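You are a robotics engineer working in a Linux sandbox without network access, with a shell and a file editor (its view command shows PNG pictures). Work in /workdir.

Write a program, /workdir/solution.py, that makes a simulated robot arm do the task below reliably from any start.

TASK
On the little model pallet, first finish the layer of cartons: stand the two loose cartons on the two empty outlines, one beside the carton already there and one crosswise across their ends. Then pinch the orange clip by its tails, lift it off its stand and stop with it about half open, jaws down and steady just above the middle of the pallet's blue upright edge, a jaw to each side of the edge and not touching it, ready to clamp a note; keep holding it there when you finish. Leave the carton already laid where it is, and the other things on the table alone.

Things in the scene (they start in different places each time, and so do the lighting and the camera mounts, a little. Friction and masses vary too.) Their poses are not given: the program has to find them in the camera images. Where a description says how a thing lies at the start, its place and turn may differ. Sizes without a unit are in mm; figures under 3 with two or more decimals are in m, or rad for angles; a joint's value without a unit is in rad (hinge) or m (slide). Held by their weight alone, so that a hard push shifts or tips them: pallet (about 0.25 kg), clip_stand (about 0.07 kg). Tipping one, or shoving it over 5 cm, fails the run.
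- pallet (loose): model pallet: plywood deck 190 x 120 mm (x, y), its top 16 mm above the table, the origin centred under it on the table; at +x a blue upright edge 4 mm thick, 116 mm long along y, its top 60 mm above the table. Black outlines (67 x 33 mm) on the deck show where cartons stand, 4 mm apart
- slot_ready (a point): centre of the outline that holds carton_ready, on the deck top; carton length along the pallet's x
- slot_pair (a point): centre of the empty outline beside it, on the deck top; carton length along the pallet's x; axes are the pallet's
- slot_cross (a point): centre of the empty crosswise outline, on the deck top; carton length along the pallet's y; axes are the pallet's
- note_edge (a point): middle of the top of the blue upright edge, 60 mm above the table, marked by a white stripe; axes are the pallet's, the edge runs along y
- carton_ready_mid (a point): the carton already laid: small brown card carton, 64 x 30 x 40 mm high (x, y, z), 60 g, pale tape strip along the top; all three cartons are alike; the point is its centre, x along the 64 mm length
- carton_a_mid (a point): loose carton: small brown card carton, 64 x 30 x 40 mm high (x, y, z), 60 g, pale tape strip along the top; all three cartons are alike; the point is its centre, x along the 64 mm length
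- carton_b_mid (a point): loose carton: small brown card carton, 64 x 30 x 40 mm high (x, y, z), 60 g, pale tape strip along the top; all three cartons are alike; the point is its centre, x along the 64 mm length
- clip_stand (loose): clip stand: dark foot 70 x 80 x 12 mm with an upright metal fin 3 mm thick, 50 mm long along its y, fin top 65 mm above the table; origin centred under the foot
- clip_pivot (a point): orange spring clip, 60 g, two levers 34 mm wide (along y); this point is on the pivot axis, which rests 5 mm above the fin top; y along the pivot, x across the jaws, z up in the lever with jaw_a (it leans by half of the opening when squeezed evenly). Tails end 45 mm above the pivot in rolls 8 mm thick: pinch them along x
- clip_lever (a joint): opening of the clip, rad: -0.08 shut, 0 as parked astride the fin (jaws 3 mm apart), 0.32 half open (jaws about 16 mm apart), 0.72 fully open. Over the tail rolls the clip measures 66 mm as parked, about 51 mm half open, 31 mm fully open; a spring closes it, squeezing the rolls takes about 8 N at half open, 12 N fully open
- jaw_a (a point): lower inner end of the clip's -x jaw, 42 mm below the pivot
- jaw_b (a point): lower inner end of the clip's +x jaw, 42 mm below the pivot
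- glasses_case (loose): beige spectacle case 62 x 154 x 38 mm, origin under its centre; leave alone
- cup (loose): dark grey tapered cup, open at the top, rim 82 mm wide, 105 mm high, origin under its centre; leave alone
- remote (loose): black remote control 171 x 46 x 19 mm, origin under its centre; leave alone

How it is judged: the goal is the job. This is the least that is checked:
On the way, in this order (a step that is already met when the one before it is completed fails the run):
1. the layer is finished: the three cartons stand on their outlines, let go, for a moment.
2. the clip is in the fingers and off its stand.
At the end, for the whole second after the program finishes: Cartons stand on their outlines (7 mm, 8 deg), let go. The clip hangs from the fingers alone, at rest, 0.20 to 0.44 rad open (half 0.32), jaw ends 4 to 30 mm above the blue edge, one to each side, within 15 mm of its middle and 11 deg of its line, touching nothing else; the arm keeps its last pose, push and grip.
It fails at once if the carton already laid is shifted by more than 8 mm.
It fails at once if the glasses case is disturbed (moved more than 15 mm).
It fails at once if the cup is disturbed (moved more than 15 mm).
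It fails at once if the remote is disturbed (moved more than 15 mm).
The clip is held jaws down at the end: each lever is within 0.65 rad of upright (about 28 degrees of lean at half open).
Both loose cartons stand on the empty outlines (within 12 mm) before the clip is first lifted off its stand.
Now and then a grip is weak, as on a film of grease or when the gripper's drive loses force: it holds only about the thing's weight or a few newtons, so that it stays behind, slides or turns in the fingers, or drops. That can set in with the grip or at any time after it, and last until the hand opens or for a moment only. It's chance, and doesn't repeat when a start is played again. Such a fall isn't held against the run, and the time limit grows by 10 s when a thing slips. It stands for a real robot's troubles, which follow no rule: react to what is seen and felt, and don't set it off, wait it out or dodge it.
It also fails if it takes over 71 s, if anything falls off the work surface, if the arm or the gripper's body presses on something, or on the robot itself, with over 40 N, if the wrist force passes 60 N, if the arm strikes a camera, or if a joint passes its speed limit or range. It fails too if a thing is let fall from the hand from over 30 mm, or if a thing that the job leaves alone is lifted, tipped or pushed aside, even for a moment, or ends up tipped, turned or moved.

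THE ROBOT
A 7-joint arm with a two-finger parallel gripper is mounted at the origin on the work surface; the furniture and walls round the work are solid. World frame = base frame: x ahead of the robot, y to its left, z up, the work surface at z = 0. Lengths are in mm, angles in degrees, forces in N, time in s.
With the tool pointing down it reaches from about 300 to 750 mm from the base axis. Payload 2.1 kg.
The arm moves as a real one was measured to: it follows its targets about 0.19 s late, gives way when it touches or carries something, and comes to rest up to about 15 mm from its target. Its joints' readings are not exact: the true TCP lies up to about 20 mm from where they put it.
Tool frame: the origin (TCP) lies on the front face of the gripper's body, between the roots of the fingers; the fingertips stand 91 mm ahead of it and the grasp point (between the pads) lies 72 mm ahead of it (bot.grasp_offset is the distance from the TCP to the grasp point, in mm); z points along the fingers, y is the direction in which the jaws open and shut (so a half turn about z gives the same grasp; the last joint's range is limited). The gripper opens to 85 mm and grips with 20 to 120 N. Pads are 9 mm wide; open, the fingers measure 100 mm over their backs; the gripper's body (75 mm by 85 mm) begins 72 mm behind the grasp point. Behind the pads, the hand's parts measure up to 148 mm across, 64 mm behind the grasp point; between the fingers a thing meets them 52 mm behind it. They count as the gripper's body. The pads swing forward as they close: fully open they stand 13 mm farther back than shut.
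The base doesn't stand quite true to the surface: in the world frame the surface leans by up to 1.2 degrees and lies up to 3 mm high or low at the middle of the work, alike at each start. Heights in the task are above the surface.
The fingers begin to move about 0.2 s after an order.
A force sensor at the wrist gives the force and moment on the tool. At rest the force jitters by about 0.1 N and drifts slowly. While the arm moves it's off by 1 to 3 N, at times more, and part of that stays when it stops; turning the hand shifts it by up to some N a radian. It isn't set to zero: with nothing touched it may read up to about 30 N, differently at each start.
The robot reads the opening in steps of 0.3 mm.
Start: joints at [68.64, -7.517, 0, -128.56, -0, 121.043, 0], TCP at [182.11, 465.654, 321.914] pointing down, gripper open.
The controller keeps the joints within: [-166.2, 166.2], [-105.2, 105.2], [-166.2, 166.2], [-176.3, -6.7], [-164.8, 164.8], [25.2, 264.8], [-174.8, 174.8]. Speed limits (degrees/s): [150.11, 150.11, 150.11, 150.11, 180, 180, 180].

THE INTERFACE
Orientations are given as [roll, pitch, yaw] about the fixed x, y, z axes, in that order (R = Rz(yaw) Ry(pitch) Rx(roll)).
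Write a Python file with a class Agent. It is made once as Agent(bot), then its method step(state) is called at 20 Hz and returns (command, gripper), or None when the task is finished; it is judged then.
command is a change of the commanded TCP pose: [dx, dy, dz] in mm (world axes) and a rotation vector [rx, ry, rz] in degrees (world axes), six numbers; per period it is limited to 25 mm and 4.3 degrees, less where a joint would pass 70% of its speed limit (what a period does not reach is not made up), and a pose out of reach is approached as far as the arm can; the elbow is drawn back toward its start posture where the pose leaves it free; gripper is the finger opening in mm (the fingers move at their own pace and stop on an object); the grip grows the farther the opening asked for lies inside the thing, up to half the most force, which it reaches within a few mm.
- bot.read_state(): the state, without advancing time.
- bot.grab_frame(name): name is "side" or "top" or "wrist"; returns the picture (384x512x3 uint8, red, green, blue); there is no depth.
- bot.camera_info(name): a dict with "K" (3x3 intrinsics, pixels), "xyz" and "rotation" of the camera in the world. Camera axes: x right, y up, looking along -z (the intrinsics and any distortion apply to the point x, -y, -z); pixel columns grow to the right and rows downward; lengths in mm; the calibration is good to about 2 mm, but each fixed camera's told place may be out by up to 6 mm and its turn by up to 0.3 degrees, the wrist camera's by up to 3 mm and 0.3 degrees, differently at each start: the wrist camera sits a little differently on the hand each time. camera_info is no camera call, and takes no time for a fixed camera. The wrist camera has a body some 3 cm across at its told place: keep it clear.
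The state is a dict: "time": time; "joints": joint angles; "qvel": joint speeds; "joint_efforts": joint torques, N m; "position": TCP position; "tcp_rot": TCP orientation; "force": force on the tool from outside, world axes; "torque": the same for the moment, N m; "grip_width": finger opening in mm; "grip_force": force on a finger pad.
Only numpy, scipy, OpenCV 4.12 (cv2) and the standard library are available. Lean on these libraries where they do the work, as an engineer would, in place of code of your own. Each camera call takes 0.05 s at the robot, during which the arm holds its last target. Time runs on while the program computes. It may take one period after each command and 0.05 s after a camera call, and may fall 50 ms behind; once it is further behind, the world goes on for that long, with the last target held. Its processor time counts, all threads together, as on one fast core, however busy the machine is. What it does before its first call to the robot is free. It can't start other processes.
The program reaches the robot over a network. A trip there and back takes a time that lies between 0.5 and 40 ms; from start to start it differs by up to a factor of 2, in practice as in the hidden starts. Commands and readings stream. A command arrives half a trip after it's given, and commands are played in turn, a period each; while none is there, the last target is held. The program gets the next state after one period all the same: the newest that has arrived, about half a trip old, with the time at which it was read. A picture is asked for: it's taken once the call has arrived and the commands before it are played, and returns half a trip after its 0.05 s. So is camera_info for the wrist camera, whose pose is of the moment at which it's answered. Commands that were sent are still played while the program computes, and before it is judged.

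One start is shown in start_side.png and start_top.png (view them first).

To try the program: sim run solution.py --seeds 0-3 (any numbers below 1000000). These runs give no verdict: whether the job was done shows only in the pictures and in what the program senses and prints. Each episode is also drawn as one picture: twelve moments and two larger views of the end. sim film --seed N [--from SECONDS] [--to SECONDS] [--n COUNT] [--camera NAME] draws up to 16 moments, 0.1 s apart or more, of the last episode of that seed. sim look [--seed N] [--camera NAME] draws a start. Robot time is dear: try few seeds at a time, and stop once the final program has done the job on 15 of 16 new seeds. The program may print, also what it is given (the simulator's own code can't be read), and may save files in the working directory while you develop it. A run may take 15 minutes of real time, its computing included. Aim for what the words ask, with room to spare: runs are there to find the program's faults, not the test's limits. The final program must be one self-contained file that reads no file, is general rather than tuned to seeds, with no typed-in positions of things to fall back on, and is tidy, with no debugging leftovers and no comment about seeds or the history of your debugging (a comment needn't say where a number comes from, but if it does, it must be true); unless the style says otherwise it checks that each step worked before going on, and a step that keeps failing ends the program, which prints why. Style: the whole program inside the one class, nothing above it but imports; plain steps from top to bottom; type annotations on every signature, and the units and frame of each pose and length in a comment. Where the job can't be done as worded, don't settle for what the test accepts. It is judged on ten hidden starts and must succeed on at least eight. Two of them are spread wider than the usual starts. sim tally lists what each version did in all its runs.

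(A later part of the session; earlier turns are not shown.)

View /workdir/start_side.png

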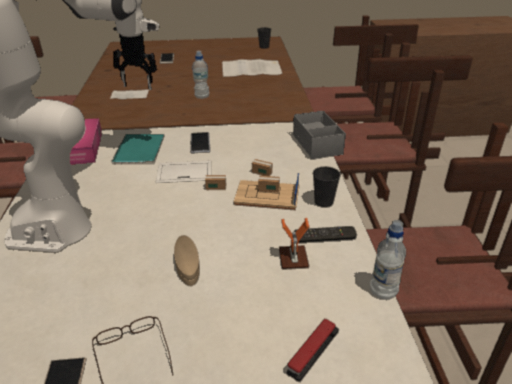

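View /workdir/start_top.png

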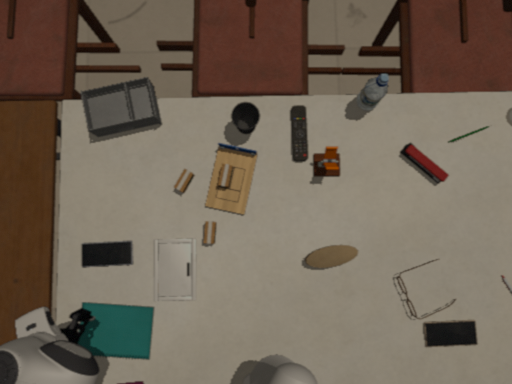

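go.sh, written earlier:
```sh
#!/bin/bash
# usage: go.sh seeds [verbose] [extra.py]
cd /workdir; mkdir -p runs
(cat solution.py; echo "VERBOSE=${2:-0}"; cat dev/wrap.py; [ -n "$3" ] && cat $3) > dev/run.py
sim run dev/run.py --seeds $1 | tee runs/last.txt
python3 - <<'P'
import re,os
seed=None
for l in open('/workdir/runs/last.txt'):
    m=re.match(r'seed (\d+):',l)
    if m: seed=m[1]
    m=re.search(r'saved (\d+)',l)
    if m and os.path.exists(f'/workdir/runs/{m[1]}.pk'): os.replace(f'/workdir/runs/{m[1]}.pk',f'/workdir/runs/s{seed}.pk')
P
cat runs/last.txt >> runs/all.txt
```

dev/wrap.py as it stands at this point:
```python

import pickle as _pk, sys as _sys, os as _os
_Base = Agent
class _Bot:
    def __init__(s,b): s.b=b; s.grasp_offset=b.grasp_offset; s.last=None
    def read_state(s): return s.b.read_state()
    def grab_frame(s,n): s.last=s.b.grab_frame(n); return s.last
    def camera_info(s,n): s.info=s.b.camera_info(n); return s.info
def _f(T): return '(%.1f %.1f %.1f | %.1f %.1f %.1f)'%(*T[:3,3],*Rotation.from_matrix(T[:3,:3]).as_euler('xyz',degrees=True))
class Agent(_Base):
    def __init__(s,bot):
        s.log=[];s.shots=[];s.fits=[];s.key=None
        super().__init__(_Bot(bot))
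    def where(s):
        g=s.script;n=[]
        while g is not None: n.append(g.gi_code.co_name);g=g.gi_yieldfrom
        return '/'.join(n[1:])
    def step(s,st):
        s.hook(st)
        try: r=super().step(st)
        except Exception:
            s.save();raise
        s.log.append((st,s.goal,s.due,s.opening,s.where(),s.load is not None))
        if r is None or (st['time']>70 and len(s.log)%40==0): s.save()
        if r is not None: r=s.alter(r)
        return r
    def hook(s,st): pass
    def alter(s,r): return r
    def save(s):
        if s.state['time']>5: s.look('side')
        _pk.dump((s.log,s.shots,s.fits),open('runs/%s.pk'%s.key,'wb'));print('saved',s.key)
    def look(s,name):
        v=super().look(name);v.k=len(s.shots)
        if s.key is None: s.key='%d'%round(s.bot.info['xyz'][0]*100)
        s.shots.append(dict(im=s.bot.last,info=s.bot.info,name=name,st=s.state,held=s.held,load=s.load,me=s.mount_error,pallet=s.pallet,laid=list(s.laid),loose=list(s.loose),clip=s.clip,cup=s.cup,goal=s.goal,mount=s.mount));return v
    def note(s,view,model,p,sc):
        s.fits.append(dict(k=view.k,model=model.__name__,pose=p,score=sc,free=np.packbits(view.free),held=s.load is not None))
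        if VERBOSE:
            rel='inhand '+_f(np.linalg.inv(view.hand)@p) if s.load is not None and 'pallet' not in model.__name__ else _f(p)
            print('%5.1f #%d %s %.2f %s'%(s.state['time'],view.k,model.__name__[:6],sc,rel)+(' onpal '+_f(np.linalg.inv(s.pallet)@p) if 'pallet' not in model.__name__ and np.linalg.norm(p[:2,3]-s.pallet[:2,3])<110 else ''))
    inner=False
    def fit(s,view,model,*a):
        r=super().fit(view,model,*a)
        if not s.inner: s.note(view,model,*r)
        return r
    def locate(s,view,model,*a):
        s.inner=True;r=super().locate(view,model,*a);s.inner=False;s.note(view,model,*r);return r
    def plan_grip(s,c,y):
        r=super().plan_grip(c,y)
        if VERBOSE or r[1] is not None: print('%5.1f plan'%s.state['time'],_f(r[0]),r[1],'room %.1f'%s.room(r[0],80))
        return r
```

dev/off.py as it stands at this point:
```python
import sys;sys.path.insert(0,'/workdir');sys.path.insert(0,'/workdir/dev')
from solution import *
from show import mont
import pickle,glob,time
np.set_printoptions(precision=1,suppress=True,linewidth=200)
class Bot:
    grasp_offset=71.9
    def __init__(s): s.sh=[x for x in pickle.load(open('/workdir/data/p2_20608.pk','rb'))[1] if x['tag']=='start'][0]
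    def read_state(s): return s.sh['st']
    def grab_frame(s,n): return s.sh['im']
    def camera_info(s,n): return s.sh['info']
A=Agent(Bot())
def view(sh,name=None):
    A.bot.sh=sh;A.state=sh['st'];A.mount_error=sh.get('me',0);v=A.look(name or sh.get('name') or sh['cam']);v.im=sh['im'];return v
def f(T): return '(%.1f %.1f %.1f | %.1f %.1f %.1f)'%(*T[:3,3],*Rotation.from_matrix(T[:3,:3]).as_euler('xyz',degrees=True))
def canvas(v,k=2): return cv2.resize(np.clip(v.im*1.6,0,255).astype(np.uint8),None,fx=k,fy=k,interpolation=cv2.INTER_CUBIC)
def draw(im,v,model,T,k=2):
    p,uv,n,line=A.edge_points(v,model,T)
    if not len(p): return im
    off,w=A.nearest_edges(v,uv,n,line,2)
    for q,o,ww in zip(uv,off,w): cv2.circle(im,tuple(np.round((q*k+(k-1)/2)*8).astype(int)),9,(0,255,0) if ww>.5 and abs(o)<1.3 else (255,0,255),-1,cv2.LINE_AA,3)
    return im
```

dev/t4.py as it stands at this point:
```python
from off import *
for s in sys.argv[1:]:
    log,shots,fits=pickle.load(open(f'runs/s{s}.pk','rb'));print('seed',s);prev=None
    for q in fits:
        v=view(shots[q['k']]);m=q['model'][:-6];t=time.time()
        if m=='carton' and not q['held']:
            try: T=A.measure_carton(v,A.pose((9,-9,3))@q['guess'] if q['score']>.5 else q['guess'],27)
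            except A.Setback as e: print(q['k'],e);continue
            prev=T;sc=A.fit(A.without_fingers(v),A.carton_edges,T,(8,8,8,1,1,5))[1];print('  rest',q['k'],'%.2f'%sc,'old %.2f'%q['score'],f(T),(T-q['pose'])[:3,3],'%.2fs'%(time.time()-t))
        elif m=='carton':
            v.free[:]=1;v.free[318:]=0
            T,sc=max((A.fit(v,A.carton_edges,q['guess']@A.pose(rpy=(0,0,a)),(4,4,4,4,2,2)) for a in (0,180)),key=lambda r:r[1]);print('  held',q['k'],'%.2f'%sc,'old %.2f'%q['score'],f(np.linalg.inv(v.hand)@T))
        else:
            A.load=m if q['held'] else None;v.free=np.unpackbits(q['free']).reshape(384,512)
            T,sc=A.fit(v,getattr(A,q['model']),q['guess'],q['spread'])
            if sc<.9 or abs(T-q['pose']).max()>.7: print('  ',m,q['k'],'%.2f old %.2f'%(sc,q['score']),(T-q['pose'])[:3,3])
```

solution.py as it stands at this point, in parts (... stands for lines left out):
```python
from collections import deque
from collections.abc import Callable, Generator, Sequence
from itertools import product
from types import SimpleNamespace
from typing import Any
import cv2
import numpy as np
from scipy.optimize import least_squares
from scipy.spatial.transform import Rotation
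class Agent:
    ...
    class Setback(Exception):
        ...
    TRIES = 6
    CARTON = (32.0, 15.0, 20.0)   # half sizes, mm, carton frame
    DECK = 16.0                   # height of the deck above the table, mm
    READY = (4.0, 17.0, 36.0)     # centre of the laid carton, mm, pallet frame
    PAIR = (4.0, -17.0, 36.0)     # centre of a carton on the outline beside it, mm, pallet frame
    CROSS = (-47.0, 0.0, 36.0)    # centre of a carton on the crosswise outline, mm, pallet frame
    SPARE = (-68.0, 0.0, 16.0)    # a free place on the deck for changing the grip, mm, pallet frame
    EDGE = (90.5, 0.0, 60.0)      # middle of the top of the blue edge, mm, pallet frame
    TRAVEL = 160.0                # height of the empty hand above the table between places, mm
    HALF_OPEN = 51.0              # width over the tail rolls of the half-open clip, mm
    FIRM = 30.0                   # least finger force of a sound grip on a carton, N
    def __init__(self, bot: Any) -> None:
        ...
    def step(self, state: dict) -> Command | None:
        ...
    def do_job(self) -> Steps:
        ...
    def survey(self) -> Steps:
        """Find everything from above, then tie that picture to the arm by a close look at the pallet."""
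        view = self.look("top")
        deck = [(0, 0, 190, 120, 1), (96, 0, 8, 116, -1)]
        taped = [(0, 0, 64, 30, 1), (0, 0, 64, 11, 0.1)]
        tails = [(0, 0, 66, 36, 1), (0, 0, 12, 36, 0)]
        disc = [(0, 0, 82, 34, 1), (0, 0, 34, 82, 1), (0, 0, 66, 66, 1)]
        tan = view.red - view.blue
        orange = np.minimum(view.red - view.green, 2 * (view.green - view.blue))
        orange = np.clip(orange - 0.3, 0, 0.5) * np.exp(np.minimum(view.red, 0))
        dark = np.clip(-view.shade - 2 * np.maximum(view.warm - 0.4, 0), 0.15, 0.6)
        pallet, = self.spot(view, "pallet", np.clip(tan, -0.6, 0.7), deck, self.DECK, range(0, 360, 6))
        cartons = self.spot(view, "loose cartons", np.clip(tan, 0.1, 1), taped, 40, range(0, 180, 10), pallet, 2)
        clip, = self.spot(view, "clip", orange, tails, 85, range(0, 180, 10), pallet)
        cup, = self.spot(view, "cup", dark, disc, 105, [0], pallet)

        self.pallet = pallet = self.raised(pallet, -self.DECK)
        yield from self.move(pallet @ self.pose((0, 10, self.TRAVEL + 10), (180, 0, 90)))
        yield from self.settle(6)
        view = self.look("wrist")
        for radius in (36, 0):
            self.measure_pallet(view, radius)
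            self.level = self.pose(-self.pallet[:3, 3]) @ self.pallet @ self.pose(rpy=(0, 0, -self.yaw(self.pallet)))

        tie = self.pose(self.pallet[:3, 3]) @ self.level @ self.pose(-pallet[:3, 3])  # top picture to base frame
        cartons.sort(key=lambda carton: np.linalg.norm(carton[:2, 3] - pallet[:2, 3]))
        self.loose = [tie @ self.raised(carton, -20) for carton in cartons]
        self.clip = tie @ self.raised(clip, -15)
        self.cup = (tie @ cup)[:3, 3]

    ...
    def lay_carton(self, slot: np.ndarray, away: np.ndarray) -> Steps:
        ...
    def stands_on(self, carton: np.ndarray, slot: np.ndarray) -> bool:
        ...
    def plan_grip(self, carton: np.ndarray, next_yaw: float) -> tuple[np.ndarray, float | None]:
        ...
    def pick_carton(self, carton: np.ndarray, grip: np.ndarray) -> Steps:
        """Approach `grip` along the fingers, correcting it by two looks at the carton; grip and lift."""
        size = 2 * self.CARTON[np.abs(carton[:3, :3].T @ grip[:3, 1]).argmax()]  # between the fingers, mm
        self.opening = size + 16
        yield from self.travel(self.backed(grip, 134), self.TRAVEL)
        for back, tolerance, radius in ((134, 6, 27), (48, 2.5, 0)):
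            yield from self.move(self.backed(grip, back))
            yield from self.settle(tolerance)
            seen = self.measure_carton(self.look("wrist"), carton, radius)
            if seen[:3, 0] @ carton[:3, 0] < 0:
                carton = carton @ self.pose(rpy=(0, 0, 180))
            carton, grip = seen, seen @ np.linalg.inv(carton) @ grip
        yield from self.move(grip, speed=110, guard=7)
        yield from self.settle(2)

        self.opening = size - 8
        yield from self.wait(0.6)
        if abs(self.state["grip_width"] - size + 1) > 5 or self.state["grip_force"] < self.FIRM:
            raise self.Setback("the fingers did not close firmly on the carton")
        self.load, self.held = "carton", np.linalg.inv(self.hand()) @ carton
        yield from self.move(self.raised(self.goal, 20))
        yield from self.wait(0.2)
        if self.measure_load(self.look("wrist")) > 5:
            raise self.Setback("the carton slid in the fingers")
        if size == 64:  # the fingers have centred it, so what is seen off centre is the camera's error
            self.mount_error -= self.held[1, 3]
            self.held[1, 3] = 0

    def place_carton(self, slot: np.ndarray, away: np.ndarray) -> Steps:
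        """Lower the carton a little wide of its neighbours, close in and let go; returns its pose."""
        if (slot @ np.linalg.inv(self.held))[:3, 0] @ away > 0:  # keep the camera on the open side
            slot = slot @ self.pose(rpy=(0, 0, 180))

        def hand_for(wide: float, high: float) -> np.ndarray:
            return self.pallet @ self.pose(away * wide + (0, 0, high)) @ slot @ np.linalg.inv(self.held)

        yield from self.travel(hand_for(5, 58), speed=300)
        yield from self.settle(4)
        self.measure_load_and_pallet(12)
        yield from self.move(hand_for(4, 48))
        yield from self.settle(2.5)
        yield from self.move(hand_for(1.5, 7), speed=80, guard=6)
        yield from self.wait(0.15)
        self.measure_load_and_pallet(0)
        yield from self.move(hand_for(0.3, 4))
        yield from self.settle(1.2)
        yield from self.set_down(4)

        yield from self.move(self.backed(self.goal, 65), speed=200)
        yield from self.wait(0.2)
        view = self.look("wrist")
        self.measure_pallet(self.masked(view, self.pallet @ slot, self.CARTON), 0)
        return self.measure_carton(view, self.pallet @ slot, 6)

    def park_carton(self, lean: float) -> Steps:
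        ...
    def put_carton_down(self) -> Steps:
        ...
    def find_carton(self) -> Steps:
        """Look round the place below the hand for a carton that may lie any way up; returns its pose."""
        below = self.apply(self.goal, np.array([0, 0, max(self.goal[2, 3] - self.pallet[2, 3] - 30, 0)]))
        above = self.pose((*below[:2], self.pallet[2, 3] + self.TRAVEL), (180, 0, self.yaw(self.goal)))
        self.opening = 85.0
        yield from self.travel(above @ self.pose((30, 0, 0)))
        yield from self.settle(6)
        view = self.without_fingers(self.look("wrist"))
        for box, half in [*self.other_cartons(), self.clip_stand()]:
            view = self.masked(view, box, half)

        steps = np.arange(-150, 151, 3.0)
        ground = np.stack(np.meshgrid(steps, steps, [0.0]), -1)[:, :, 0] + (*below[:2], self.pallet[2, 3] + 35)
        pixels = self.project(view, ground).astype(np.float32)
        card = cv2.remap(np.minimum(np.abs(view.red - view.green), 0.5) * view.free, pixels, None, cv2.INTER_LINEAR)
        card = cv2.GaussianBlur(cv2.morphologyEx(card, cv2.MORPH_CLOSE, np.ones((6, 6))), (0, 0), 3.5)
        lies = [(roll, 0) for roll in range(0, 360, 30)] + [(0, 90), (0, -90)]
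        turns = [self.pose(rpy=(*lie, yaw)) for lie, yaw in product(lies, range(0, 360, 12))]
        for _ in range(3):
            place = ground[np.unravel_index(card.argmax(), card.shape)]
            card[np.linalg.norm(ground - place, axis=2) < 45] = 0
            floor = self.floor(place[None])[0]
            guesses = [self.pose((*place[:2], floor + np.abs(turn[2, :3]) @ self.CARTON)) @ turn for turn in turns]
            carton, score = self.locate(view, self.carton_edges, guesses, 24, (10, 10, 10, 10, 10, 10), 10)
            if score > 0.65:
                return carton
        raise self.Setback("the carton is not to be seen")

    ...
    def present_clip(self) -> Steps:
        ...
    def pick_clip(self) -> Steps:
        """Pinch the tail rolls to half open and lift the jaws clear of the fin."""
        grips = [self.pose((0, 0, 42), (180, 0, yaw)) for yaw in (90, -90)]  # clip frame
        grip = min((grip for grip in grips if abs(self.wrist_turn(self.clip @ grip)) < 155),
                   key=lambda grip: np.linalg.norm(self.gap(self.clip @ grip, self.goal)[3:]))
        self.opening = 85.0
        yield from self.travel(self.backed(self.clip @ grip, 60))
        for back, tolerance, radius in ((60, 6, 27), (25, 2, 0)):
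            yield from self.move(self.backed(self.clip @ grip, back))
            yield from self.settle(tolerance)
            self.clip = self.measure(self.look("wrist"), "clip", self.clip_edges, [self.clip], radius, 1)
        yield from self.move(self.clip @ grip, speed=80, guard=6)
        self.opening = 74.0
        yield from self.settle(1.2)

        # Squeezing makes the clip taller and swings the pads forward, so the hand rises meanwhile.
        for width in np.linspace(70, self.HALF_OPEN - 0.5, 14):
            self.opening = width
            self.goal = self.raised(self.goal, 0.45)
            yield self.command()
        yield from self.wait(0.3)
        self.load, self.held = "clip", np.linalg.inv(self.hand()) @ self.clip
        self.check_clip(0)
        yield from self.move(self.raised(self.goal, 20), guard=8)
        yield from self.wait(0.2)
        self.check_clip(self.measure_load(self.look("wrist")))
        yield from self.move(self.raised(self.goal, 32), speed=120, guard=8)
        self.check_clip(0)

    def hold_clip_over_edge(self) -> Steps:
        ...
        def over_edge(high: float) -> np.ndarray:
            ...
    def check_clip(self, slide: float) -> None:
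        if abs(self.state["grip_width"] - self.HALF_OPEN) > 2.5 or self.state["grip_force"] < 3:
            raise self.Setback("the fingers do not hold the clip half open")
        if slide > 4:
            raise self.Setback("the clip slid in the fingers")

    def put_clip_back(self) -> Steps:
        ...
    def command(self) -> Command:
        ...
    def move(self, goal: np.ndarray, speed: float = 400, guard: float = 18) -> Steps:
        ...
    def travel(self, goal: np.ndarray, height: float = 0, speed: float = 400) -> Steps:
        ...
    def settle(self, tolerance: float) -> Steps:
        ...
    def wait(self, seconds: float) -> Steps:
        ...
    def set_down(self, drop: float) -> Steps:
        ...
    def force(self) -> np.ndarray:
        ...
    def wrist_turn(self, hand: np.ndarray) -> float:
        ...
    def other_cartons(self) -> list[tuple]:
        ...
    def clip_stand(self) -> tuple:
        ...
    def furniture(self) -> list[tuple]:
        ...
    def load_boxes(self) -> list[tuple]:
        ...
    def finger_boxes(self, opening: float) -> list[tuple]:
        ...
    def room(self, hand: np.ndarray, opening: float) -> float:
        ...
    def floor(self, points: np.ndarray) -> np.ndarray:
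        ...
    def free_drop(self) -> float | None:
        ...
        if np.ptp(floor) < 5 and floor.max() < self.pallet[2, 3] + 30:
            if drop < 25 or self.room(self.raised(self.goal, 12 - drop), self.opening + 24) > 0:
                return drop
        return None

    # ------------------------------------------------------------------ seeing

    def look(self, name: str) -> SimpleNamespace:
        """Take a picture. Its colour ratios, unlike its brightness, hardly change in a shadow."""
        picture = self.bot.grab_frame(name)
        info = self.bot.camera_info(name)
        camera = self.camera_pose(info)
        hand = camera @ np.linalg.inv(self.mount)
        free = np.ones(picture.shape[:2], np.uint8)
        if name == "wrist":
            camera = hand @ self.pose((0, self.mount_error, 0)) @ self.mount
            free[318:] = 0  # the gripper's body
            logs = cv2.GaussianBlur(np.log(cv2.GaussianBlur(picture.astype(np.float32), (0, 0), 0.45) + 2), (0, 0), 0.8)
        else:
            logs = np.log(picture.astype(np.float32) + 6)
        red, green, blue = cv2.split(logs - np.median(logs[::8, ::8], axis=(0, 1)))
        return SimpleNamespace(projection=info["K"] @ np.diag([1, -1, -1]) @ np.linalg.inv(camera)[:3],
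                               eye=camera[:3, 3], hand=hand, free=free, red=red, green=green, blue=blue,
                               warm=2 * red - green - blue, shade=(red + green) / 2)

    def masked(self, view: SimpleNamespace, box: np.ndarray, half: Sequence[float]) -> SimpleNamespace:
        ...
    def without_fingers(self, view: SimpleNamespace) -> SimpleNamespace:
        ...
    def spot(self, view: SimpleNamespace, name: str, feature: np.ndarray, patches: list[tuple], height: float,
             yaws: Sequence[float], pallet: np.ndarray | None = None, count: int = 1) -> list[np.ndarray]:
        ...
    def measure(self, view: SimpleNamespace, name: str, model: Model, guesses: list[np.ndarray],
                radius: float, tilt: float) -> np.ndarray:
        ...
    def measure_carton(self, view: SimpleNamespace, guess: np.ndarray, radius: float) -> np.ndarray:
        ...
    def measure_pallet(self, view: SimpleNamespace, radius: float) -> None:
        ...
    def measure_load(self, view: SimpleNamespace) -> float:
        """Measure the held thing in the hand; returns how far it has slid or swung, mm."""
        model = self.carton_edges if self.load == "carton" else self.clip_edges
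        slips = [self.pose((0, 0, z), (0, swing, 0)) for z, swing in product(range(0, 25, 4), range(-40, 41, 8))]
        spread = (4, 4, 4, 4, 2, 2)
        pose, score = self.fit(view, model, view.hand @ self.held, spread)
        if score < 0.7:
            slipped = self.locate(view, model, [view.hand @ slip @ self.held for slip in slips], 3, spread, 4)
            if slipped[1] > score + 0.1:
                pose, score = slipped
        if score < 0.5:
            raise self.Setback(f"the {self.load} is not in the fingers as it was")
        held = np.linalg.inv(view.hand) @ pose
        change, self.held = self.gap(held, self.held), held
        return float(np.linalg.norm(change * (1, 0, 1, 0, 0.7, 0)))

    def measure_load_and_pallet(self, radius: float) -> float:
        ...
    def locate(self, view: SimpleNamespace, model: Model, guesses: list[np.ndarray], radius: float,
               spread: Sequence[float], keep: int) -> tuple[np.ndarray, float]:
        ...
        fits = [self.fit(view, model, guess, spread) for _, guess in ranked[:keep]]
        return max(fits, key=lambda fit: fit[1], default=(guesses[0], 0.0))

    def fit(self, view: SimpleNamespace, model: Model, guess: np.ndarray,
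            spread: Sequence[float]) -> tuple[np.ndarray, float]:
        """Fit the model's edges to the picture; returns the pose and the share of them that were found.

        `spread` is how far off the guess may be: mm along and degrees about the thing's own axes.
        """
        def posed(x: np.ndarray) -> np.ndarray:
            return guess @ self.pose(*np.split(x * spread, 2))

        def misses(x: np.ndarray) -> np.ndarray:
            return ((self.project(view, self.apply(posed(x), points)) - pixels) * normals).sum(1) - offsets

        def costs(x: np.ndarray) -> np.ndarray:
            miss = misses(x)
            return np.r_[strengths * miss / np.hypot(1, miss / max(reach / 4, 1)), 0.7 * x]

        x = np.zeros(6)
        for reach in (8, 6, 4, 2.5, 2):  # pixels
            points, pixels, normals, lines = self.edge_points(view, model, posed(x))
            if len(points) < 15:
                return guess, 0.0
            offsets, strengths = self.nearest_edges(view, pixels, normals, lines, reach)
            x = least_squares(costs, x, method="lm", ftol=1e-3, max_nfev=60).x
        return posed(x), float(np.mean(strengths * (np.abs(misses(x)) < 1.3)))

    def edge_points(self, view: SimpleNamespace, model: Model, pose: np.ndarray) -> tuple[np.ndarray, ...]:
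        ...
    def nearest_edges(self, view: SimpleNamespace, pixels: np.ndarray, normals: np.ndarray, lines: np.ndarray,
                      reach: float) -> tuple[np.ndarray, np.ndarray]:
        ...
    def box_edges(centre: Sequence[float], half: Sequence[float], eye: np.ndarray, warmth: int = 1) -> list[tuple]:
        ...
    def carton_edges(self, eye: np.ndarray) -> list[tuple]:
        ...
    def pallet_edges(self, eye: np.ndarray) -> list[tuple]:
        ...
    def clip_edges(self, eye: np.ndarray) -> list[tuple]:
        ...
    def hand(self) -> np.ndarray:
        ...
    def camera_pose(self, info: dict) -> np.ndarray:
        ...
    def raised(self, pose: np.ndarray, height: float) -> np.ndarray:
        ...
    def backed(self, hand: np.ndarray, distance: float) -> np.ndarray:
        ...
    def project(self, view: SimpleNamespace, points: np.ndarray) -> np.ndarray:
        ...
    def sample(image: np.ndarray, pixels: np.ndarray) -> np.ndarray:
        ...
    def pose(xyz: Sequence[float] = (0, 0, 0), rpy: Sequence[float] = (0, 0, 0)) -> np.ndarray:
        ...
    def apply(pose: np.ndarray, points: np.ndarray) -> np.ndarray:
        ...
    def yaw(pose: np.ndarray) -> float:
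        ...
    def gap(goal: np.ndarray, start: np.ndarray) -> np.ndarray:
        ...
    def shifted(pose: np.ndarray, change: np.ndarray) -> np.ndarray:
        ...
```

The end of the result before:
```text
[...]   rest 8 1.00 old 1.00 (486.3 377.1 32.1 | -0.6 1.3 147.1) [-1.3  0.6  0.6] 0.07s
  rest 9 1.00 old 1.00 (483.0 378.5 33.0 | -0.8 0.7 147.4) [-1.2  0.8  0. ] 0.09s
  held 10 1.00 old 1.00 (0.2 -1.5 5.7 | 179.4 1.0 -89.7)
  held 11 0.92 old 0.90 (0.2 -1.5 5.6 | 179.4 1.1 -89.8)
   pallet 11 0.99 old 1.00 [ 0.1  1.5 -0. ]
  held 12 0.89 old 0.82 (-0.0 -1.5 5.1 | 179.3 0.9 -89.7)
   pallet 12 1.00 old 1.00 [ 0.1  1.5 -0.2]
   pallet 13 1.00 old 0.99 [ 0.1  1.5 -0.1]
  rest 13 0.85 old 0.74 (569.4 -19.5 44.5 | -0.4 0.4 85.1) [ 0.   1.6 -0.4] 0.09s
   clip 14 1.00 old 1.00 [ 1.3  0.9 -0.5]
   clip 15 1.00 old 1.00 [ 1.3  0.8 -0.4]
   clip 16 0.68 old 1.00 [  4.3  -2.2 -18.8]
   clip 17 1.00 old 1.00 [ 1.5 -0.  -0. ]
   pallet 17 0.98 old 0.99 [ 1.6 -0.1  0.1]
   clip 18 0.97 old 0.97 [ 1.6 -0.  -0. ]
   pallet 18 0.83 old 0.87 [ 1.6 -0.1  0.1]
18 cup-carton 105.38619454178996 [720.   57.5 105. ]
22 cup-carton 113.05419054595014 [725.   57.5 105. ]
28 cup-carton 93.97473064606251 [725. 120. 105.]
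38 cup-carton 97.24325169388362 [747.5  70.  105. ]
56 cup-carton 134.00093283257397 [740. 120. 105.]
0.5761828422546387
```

```bash
cd /workdir; cat > dev/ed.py <<'E'
s=open('/workdir/solution.py').read()
def rep(a,b,n=1):
    global s
    assert s.count(a)==n,(a,s.count(a));s=s.replace(a,b)
def done(): open('/workdir/solution.py','w').write(s)
def swap(a,b,new):
    global s
    i=s.index(a);j=s.index(b,i);s=s[:i]+new+s[j:]
E
python3 - <<'E'
import sys;sys.path.insert(0,'dev')
from ed import *
rep('''    def look(self, name: str) -> SimpleNamespace:
        """Take a picture. Its colour ratios, unlike its brightness, hardly change in a shadow."""
        picture = self.bot.grab_frame(name)
''','''    def look(self, name: str, subject: str | None = None) -> SimpleNamespace:
        """Take a picture. Its colour ratios, unlike its brightness, hardly change in a shadow."""
        # Greying the dark parts sets the clip off from its brown stand, but would hide a shaded carton on the deck.
        picture = self.bot.grab_frame(name).astype(np.float32) + (2 if subject == "carton" else 7)
''')
rep("cv2.GaussianBlur(np.log(cv2.GaussianBlur(picture.astype(np.float32), (0, 0), 0.45) + 2), (0, 0), 0.8)","cv2.GaussianBlur(np.log(cv2.GaussianBlur(picture, (0, 0), 0.4)), (0, 0), 0.8)")
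rep("np.log(picture.astype(np.float32) + 6)","np.log(picture)")
rep('self.measure_carton(self.look("wrist"), carton, radius)','self.measure_carton(self.look("wrist", "carton"), carton, radius)')
rep('self.measure_load(self.look("wrist"))','self.measure_load(self.look("wrist", self.load))',2)
rep('''        view = self.look("wrist")
        self.measure_pallet(self.masked''','''        view = self.look("wrist", "carton")
        self.measure_pallet(self.masked''')
rep('self.without_fingers(self.look("wrist"))','self.without_fingers(self.look("wrist", "carton"))')
rep('''        view = self.look("wrist")
        slide =''','''        view = self.look("wrist", self.load)
        slide =''')
rep('''            spread: Sequence[float]) -> tuple[np.ndarray, float]:
        """Fit the model's edges''','''            spread: Sequence[float], reaches: Sequence[float] = (6, 4, 2.5, 2)) -> tuple[np.ndarray, float]:
        """Fit the model's edges''')
rep("""about the thing's own axes.
""","""about the thing's own axes.
        `reaches` is how far from each edge to look in each round, pixels.
""")
rep("for reach in (8, 6, 4, 2.5, 2):  # pixels","for reach in reaches:")
rep("self.fit(view, model, view.hand @ self.held, spread)","self.fit(view, model, view.hand @ self.held, spread, (3, 2, 2))")
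rep("""        if score < 0.7:
            slipped""","""        if score < 0.85:
            slipped""")
rep("product(range(0, 25, 4), range(-40, 41, 8))","product(range(-4, 25, 4), range(-40, 41, 8))")
done()
w=open('dev/wrap.py').read().replace("def look(s,name):\n        v=super().look(name)","def look(s,name,subject=None):\n        v=super().look(name,subject)").replace("name=name,","name=name,subject=subject,")
open('dev/wrap.py','w').write(w)
o=open('dev/off.py').read().replace("def view(sh,name=None):","def view(sh,name=None,subject=None):").replace("or sh['cam'])","or sh['cam'],subject or sh.get('subject'))")
open('dev/off.py','w').write(o)
E
cat > dev/t4.py <<'E'
from off import *
for s in sys.argv[1:]:
    log,shots,fits=pickle.load(open(f'runs/s{s}.pk','rb'));print('seed',s);prev=None;pk=-5
    for q in fits:
        m=q['model'][:-6]
        if not q['held'] or m=='pallet': continue
        v=view(shots[q['k']],subject=m);t=time.time();A.load=m
        if q['k']!=pk+1:
            A.held=np.linalg.inv(v.hand)@q['guess']
            if m=='carton': A.held=np.linalg.inv(v.hand)@max((A.fit(v,A.carton_edges,q['guess']@A.pose(rpy=(0,0,a)),(4,4,4,4,2,2)) for a in (0,180)),key=lambda r:r[1])[0]@A.pose((2,1,-1))
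        pk=q['k'];d=A.measure_load(v);print('  ',m,q['k'],'slide %.1f'%d,f(A.held),'%.2f'%A.fit(v,getattr(A,q['model']),v.hand@A.held,(4,4,4,4,2,2),(2,))[1],'%.2fs'%(time.time()-t))
E
python3 dev/t4.py 2 3 4 5 6
```

```text
seed 2
   carton 4 slide 1.1 (1.3 1.6 12.7 | -175.1 0.6 90.5) 0.86 0.03s
   carton 7 slide 1.4 (1.0 -0.9 6.7 | -180.0 -0.2 90.2) 1.00 0.12s
   carton 8 slide 0.2 (0.9 -0.9 6.6 | -179.9 0.1 90.3) 0.86 0.01s
   carton 9 slide 0.1 (0.8 -0.9 6.5 | -180.0 0.1 90.4) 0.81 0.10s
   carton 13 slide 1.4 (-0.4 -0.8 6.2 | -179.8 0.1 -89.9) 1.00 0.12s
seed 3
   carton 4 slide 1.4 (-0.1 -0.5 6.9 | 179.7 0.1 -90.3) 1.00 0.04s
   carton 5 slide 0.2 (-0.1 -0.6 6.7 | 179.7 0.3 -90.3) 0.82 0.10s
   carton 6 slide 0.4 (-0.2 -0.5 6.3 | 179.5 -0.2 -90.2) 0.72 0.11s
   carton 10 slide 1.4 (-1.1 -0.6 5.8 | -179.9 0.6 -89.5) 1.00 0.04s
   carton 11 slide 0.4 (-1.2 -0.6 5.5 | 180.0 0.7 -89.5) 0.82 0.10s
   carton 12 slide 0.0 (-1.2 -0.6 5.5 | -180.0 0.7 -89.5) 0.74 0.10s
   carton 16 slide 1.4 (0.2 -0.5 7.8 | -179.0 0.5 -90.3) 0.80 0.12s
   carton 17 slide 0.1 (0.2 -0.5 7.7 | -179.0 0.5 -90.3) 0.82 0.10s
   carton 18 slide 0.2 (0.3 -0.5 7.9 | -179.0 0.4 -90.2) 0.79 0.10s
   carton 22 slide 1.4 (-0.1 -0.5 7.1 | -179.1 0.6 -90.2) 0.80 0.12s
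   carton 23 slide 0.1 (-0.1 -0.5 7.0 | -179.2 0.4 -90.1) 0.84 0.10s
   carton 24 slide 0.1 (-0.1 -0.5 7.1 | -179.1 0.2 -90.0) 0.78 0.10s
   carton 28 slide 1.4 (1.0 -0.6 7.4 | -178.9 0.3 -89.8) 0.78 0.12s
   carton 29 slide 0.2 (0.9 -0.5 7.2 | -179.1 0.3 -89.9) 0.80 0.10s
   carton 30 slide 0.0 (0.9 -0.5 7.2 | -179.1 0.3 -89.8) 0.79 0.10s
seed 4
   carton 6 slide 1.4 (1.1 -0.3 6.3 | 179.3 -0.7 -89.4) 1.00 0.04s
   carton 7 slide 0.3 (1.0 -0.3 6.1 | 179.3 -0.8 -89.3) 0.84 0.11s
   carton 8 slide 0.1 (0.9 -0.3 6.1 | 179.4 -0.9 -89.3) 0.79 0.10s
seed 5
   carton 4 slide 1.4 (-0.4 -1.1 5.2 | 179.4 0.3 -89.9) 1.00 0.04s
   carton 5 slide 0.5 (-0.6 -1.3 4.7 | 179.5 0.4 -89.9) 0.82 0.10s
   carton 6 slide 0.1 (-0.5 -1.2 4.8 | 179.6 -0.0 -89.7) 0.74 0.10s
   carton 10 slide 1.4 (-0.5 -1.2 6.4 | -179.6 -0.5 90.0) 1.00 0.12s
   carton 11 slide 0.3 (-0.7 -1.3 6.1 | -179.7 -0.8 89.9) 0.91 0.01s
   carton 12 slide 0.2 (-0.8 -1.3 5.9 | -179.6 -0.8 89.9) 0.83 0.10s
   clip 16 slide 2.7 (-1.2 -1.7 48.5 | 178.5 0.8 -89.8) 0.97 0.10s
   clip 17 slide 1.0 (-1.5 -1.7 48.9 | 179.7 0.8 -89.7) 0.97 0.01s
   clip 18 slide 0.1 (-1.4 -1.7 48.8 | 179.6 0.7 -89.7) 0.99 0.01s
seed 6
   carton 4 slide 0.7 (1.1 1.6 6.5 | -179.3 0.7 90.0) 0.86 0.04s
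   carton 5 slide 1.0 (0.7 -1.4 5.6 | -179.1 -0.1 89.6) 0.87 0.10s
   carton 6 slide 0.3 (0.6 -1.4 5.4 | -179.2 0.1 89.7) 0.81 0.11s
   carton 10 slide 1.4 (0.2 -1.5 5.7 | 179.4 1.0 -89.7) 1.00 0.12s
   carton 11 slide 0.1 (0.2 -1.5 5.6 | 179.4 1.1 -89.8) 0.92 0.01s
   carton 12 slide 0.5 (-0.0 -1.5 5.1 | 179.3 0.9 -89.7) 0.89 0.01s
   clip 16 slide 3.6 (-1.7 -0.8 48.2 | 178.9 -0.3 -90.1) 0.99 0.09s
   clip 17 slide 0.8 (-1.0 -0.9 48.7 | 178.8 -0.2 -89.9) 1.00 0.01s
   clip 18 slide 0.1 (-1.1 -0.9 48.7 | 178.9 -0.1 -89.9) 1.00 0.01s
```

```bash
cd /workdir; python3 - <<'E'
import sys;sys.path.insert(0,'dev')
from ed import *
rep('''        if score < 0.85:
            slipped = self.locate(view, model, [view.hand @ slip @ self.held for slip in slips], 3, spread, 4)
            if slipped[1] > score + 0.1:
                pose, score = slipped
''','''        slipped = self.locate(view, model, [view.hand @ slip @ self.held for slip in slips], 3, spread, 3)
        if slipped[1] > score + 0.07:
            pose, score = slipped
''')
rep("(1, 0, 1, 0, 0.7, 0)","(1, 0, 1, 0, 0.6, 0)")
rep("if slide > 4:","if slide > 5:")
rep("[self.clip], radius, 1)","[self.clip], radius, 0.5)")
done()
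w=open('dev/wrap.py').read()
w=w.replace("""        if not s.inner: s.note(view,model,*r)
""","").replace("s.inner=True;r=super().locate(view,model,*a);s.inner=False;s.note(view,model,*r);return r","r=super().locate(view,model,*a)\n        if not s.inner: s.note(view,model,*r)\n        return r")
w+='''    def measure_load(s,view):
        s.inner=True
        try: d=super().measure_load(view)
        finally: s.inner=False
        m=s.carton_edges if s.load=='carton' else s.clip_edges
        if d>2.5: print('%5.1f slide %.1f'%(s.state['time'],d))
        s.note(view,m,view.hand@s.held,s.fit(view,m,view.hand@s.held,(4,4,4,4,2,2),(2,))[1]);return d
'''
open('dev/wrap.py','w').write(w)
E
dev/go.sh 3 1; dev/go.sh 38 1
```

```text
seed 3: ran (42.63 s, 2.0 s of it while the program computed)
  peaks (forces smoothed over 0.04 s; joint_speed as a share of its limit): {'wrist_N': 10.11, 'joint_speed': 0.48}
  printed:
      3.4 #1 pallet 0.91 (572.2 -66.5 7.7 | -0.4 -1.1 2.1)
      3.4 #1 pallet 0.97 (572.3 -66.5 8.1 | -0.6 -1.6 2.1)
      3.4 plan (549.1 126.2 31.6 | 178.4 -0.6 50.0) None room 18.0
      4.9 #2 carton 1.00 (553.3 129.0 28.5 | -0.3 1.2 135.4)
      6.3 #3 carton 1.00 (551.7 131.4 29.2 | -0.1 0.8 135.7)
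      8.6 #4 carton 0.99 inhand (-0.0 -0.5 6.7 | 179.6 0.1 -89.9)
     11.0 #5 carton 0.76 inhand (-0.1 -0.0 6.3 | 179.6 0.0 -89.8) onpal (1.9 -19.0 95.1 | -0.3 -0.1 179.2)
     11.0 #5 pallet 0.98 (572.6 -67.5 9.3 | -0.6 -2.4 2.1)
     12.7 #6 carton 0.72 inhand (-0.1 0.0 6.5 | 179.7 -0.2 -89.7) onpal (2.5 -17.3 42.2 | -0.1 -0.2 179.5)
     12.7 #6 pallet 0.98 (571.5 -67.4 8.5 | -0.7 -2.1 2.1)
     15.6 #7 pallet 0.98 (570.4 -68.2 7.0 | -0.8 -1.5 2.0)
     15.6 #7 carton 0.75 (572.7 -84.5 42.5 | 1.6 1.5 -178.8) onpal (2.7 -16.9 35.3 | 0.8 -0.0 179.2)
     15.6 plan (676.6 231.2 34.2 | 179.4 -1.6 -0.0) None room 20.2
     18.7 #8 carton 1.00 (683.6 233.6 30.4 | -0.7 0.3 89.4)
     20.5 #9 carton 1.00 (681.6 235.4 31.2 | -0.5 -0.1 89.6)
     22.7 #10 carton 1.00 inhand (-0.3 -0.0 5.7 | 180.0 0.4 -89.6)
     25.4 #11 carton 0.83 inhand (-0.4 0.0 5.3 | -179.9 0.4 -89.6) onpal (-52.1 1.1 94.2 | 0.7 -0.1 89.2)
     25.4 #11 pallet 0.99 (574.5 -68.0 10.2 | -0.7 -2.3 2.3)
     27.4 #12 carton 0.81 inhand (-0.4 -0.0 5.3 | 179.9 0.5 -89.7) onpal (-52.0 0.9 42.7 | 0.3 -0.1 89.7)
     27.4 #12 pallet 1.00 (574.7 -67.7 9.4 | -0.5 -1.4 2.2)
     30.0 #13 pallet 1.00 (571.7 -68.9 7.8 | -0.7 -1.4 2.1)
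     30.0 #13 carton 0.76 (524.5 -69.9 43.7 | -0.2 0.5 91.9) onpal (-46.3 0.3 37.0 | 1.1 -0.2 89.8)
     32.1 #14 clip_e 1.00 (525.3 -273.9 78.9 | -0.8 1.0 136.1)
     34.0 #15 clip_e 1.00 (524.2 -274.5 78.4 | -1.1 0.7 135.7)
     37.4 slide 3.1
     37.4 #16 clip_e 0.93 inhand (-1.5 0.0 47.7 | 178.3 0.2 -89.9)
     39.8 #17 clip_e 0.96 inhand (-1.6 0.1 47.6 | 179.0 0.1 -89.7) onpal (89.6 -1.3 126.2 | 0.2 0.6 178.8)
     39.8 #17 pallet 0.93 (572.9 -70.2 8.2 | -0.6 -1.3 2.2)
     41.1 #18 clip_e 0.96 inhand (-1.4 0.1 47.7 | 178.8 0.1 -89.7) onpal (90.3 -2.2 117.4 | 0.2 0.1 179.4)
     41.1 #18 pallet 0.92 (572.6 -69.1 7.4 | -0.5 -1.0 2.1)
    Done: the layer is finished and the clip is held over the blue edge.
    saved 41605
seed 3 drawn, picture: /workdir/pics/film_14_3.png
1 run
seed 38: ran (76.58 s, 7.52 s of it while the program computed)
  peaks (forces smoothed over 0.04 s; joint_speed as a share of its limit): {'wrist_N': 12.69, 'joint_speed': 0.49}
  printed:
      2.8 #1 pallet 0.93 (510.2 120.3 9.3 | 0.4 -1.4 -0.8)
      2.8 #1 pallet 0.96 (510.2 120.3 9.6 | 0.3 -1.8 -0.8)
      2.8 plan (516.9 312.6 36.9 | 178.3 -0.6 80.0) None room 18.0
      4.2 #2 carton 0.95 (517.5 315.1 30.3 | 0.3 -1.4 -11.2)
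      5.7 #3 carton 1.00 (515.7 316.2 31.0 | 0.1 -0.8 -11.0)
    Carton: the fingers did not close firmly on the carton; trying again.
      9.6 #4 carton 0.99 (516.4 315.4 29.4 | 3.6 -0.2 -11.2)
      9.6 plan (516.3 315.0 35.4 | 179.8 -3.6 78.8) None room 15.0
     11.3 #5 carton 0.94 (516.5 314.8 30.2 | 0.8 -0.8 -11.2)
     12.6 #6 carton 1.00 (515.5 316.3 30.6 | 0.0 -0.8 -11.1)
     14.9 #7 carton 0.99 inhand (-0.5 -1.0 7.2 | 179.7 0.1 89.8)
     17.1 #8 carton 0.85 inhand (-0.4 0.1 7.1 | 179.9 0.3 90.0) onpal (5.0 -22.2 92.7 | -0.6 0.0 -0.4)
     17.1 #8 pallet 0.98 (511.1 119.6 9.9 | 0.0 -2.0 -0.7)
     18.8 #9 carton 0.90 inhand (-0.6 -0.0 6.9 | 179.6 0.2 89.9) onpal (1.3 -19.5 42.9 | -0.7 0.3 0.1)
     18.8 #9 pallet 0.97 (510.3 120.5 9.9 | 0.2 -2.5 -0.8)
     21.5 #10 pallet 0.91 (509.2 119.5 8.7 | 0.0 -1.8 -0.7)
     21.5 #10 carton 0.90 (511.7 101.3 43.5 | -0.3 -1.1 -1.3) onpal (3.8 -18.1 34.7 | -0.3 0.6 -0.6)
     21.5 plan (711.9 145.1 42.2 | 178.4 0.0 130.0) 0 room 17.0
     23.6 #11 carton 1.00 (712.2 142.4 32.4 | -1.4 -0.1 127.2)
     24.8 #12 carton 1.00 (710.8 143.3 31.2 | -0.9 -1.1 127.4)
     27.1 #13 carton 0.92 inhand (2.0 0.0 6.7 | 180.0 -2.0 0.0)
    Carton: the grip has gone weak; trying again.
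     31.4 #14 carton 0.44 (857.9 145.0 45.1 | 160.0 -2.8 90.4)
     31.4 #14 carton 0.44 (858.6 145.6 45.2 | 157.5 -4.9 91.1)
     31.4 #14 carton 0.63 (569.8 97.4 51.9 | -150.1 3.3 91.0) onpal (62.3 -21.3 41.3 | -148.3 3.3 91.8)
    Carton: the carton is not to be seen; trying again.
     34.6 #15 carton 0.48 (571.9 100.7 45.5 | 165.5 6.8 -95.0) onpal (64.1 -18.0 34.8 | 163.7 6.7 -94.5)
     34.6 #15 carton 1.00 (710.9 141.1 32.1 | -2.2 3.8 126.6)
     34.6 plan (710.7 140.9 38.1 | 177.8 0.0 126.8) 0 room 14.4
     37.2 #16 carton 0.95 (711.2 142.6 33.8 | -1.7 3.5 126.5)
     38.7 #17 carton 0.95 (708.5 145.4 33.5 | 1.0 -2.9 -53.1)
     41.0 #18 carton 0.97 inhand (1.2 -0.0 9.0 | 179.9 2.0 179.9)
     47.6 #19 carton 0.99 (440.8 117.9 46.3 | -2.8 -0.7 88.8) onpal (-67.2 -2.5 39.7 | -1.0 -0.7 89.5)
     47.6 plan (440.5 117.8 52.3 | -179.3 -2.8 -1.2) None room 21.1
     50.7 #20 carton 0.80 (443.6 116.8 44.4 | 0.6 0.6 -91.0) onpal (-64.4 -3.6 37.8 | -1.2 0.6 -90.3)
     52.0 #21 carton 0.82 (442.4 117.4 44.1 | 0.0 0.6 -90.9) onpal (-65.6 -3.0 37.5 | -1.8 0.6 -90.2)
     54.3 #22 carton 0.69 inhand (-0.0 0.2 7.4 | 180.0 0.3 89.0) onpal (-61.4 -1.8 55.1 | -1.1 0.6 -90.1)
     55.5 #23 carton 0.83 inhand (0.0 -0.0 7.7 | 179.9 0.1 88.9) onpal (-53.6 -0.2 93.8 | -0.3 0.6 -89.8)
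     55.5 #23 pallet 0.99 (515.3 118.7 12.2 | 0.4 -2.5 -0.6)
     57.5 #24 carton 0.80 inhand (-0.2 -0.0 7.2 | 179.9 0.1 88.9) onpal (-50.3 -0.5 43.0 | -0.3 0.2 -90.0)
     57.5 #24 pallet 1.00 (515.2 119.0 11.1 | 0.3 -1.6 -0.7)
     61.0 #25 pallet 0.99 (512.1 117.6 9.5 | 0.0 -1.6 -0.8)
     61.0 #25 carton 0.91 (465.2 118.1 43.6 | -0.3 0.5 -90.7) onpal (-46.0 -0.2 35.4 | -1.9 0.4 -90.0)
     64.0 #26 clip_e 1.00 (443.1 -231.9 77.1 | -0.7 0.9 174.0)
     65.9 #27 clip_e 1.00 (441.7 -233.5 77.6 | -0.8 0.5 173.9)
     69.3 slide 3.1
     69.3 #28 clip_e 0.91 inhand (-0.8 -0.4 47.9 | 178.5 0.3 -90.1)
    saved 39764
     72.3 #30 clip_e 1.00 inhand (-0.4 -0.2 48.1 | 178.3 0.1 -90.2) onpal (90.9 2.7 124.4 | -0.6 0.7 -179.8)
     72.3 #30 pallet 0.78 (512.7 116.6 8.7 | 0.4 -1.2 -1.0)
    saved 39764
     74.2 #32 clip_e 1.00 inhand (-0.6 -0.2 48.1 | 178.5 0.1 -90.2) onpal (92.0 -2.8 117.6 | 0.6 0.5 179.8)
     74.2 #32 pallet 0.91 (512.5 118.8 9.3 | 0.3 -1.3 -0.7)
     75.1 #33 clip_e 1.00 inhand (-0.6 -0.2 48.1 | 178.5 0.2 -90.2) onpal (91.6 -2.4 116.5 | 0.3 0.3 179.8)
     75.1 #33 pallet 0.84 (512.3 118.7 8.9 | 0.4 -1.1 -0.8)
    Done: the layer is finished and the clip is held over the blue edge.
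    saved 39764
seed 38 drawn, picture: /workdir/pics/film_15_38.png
1 run
```

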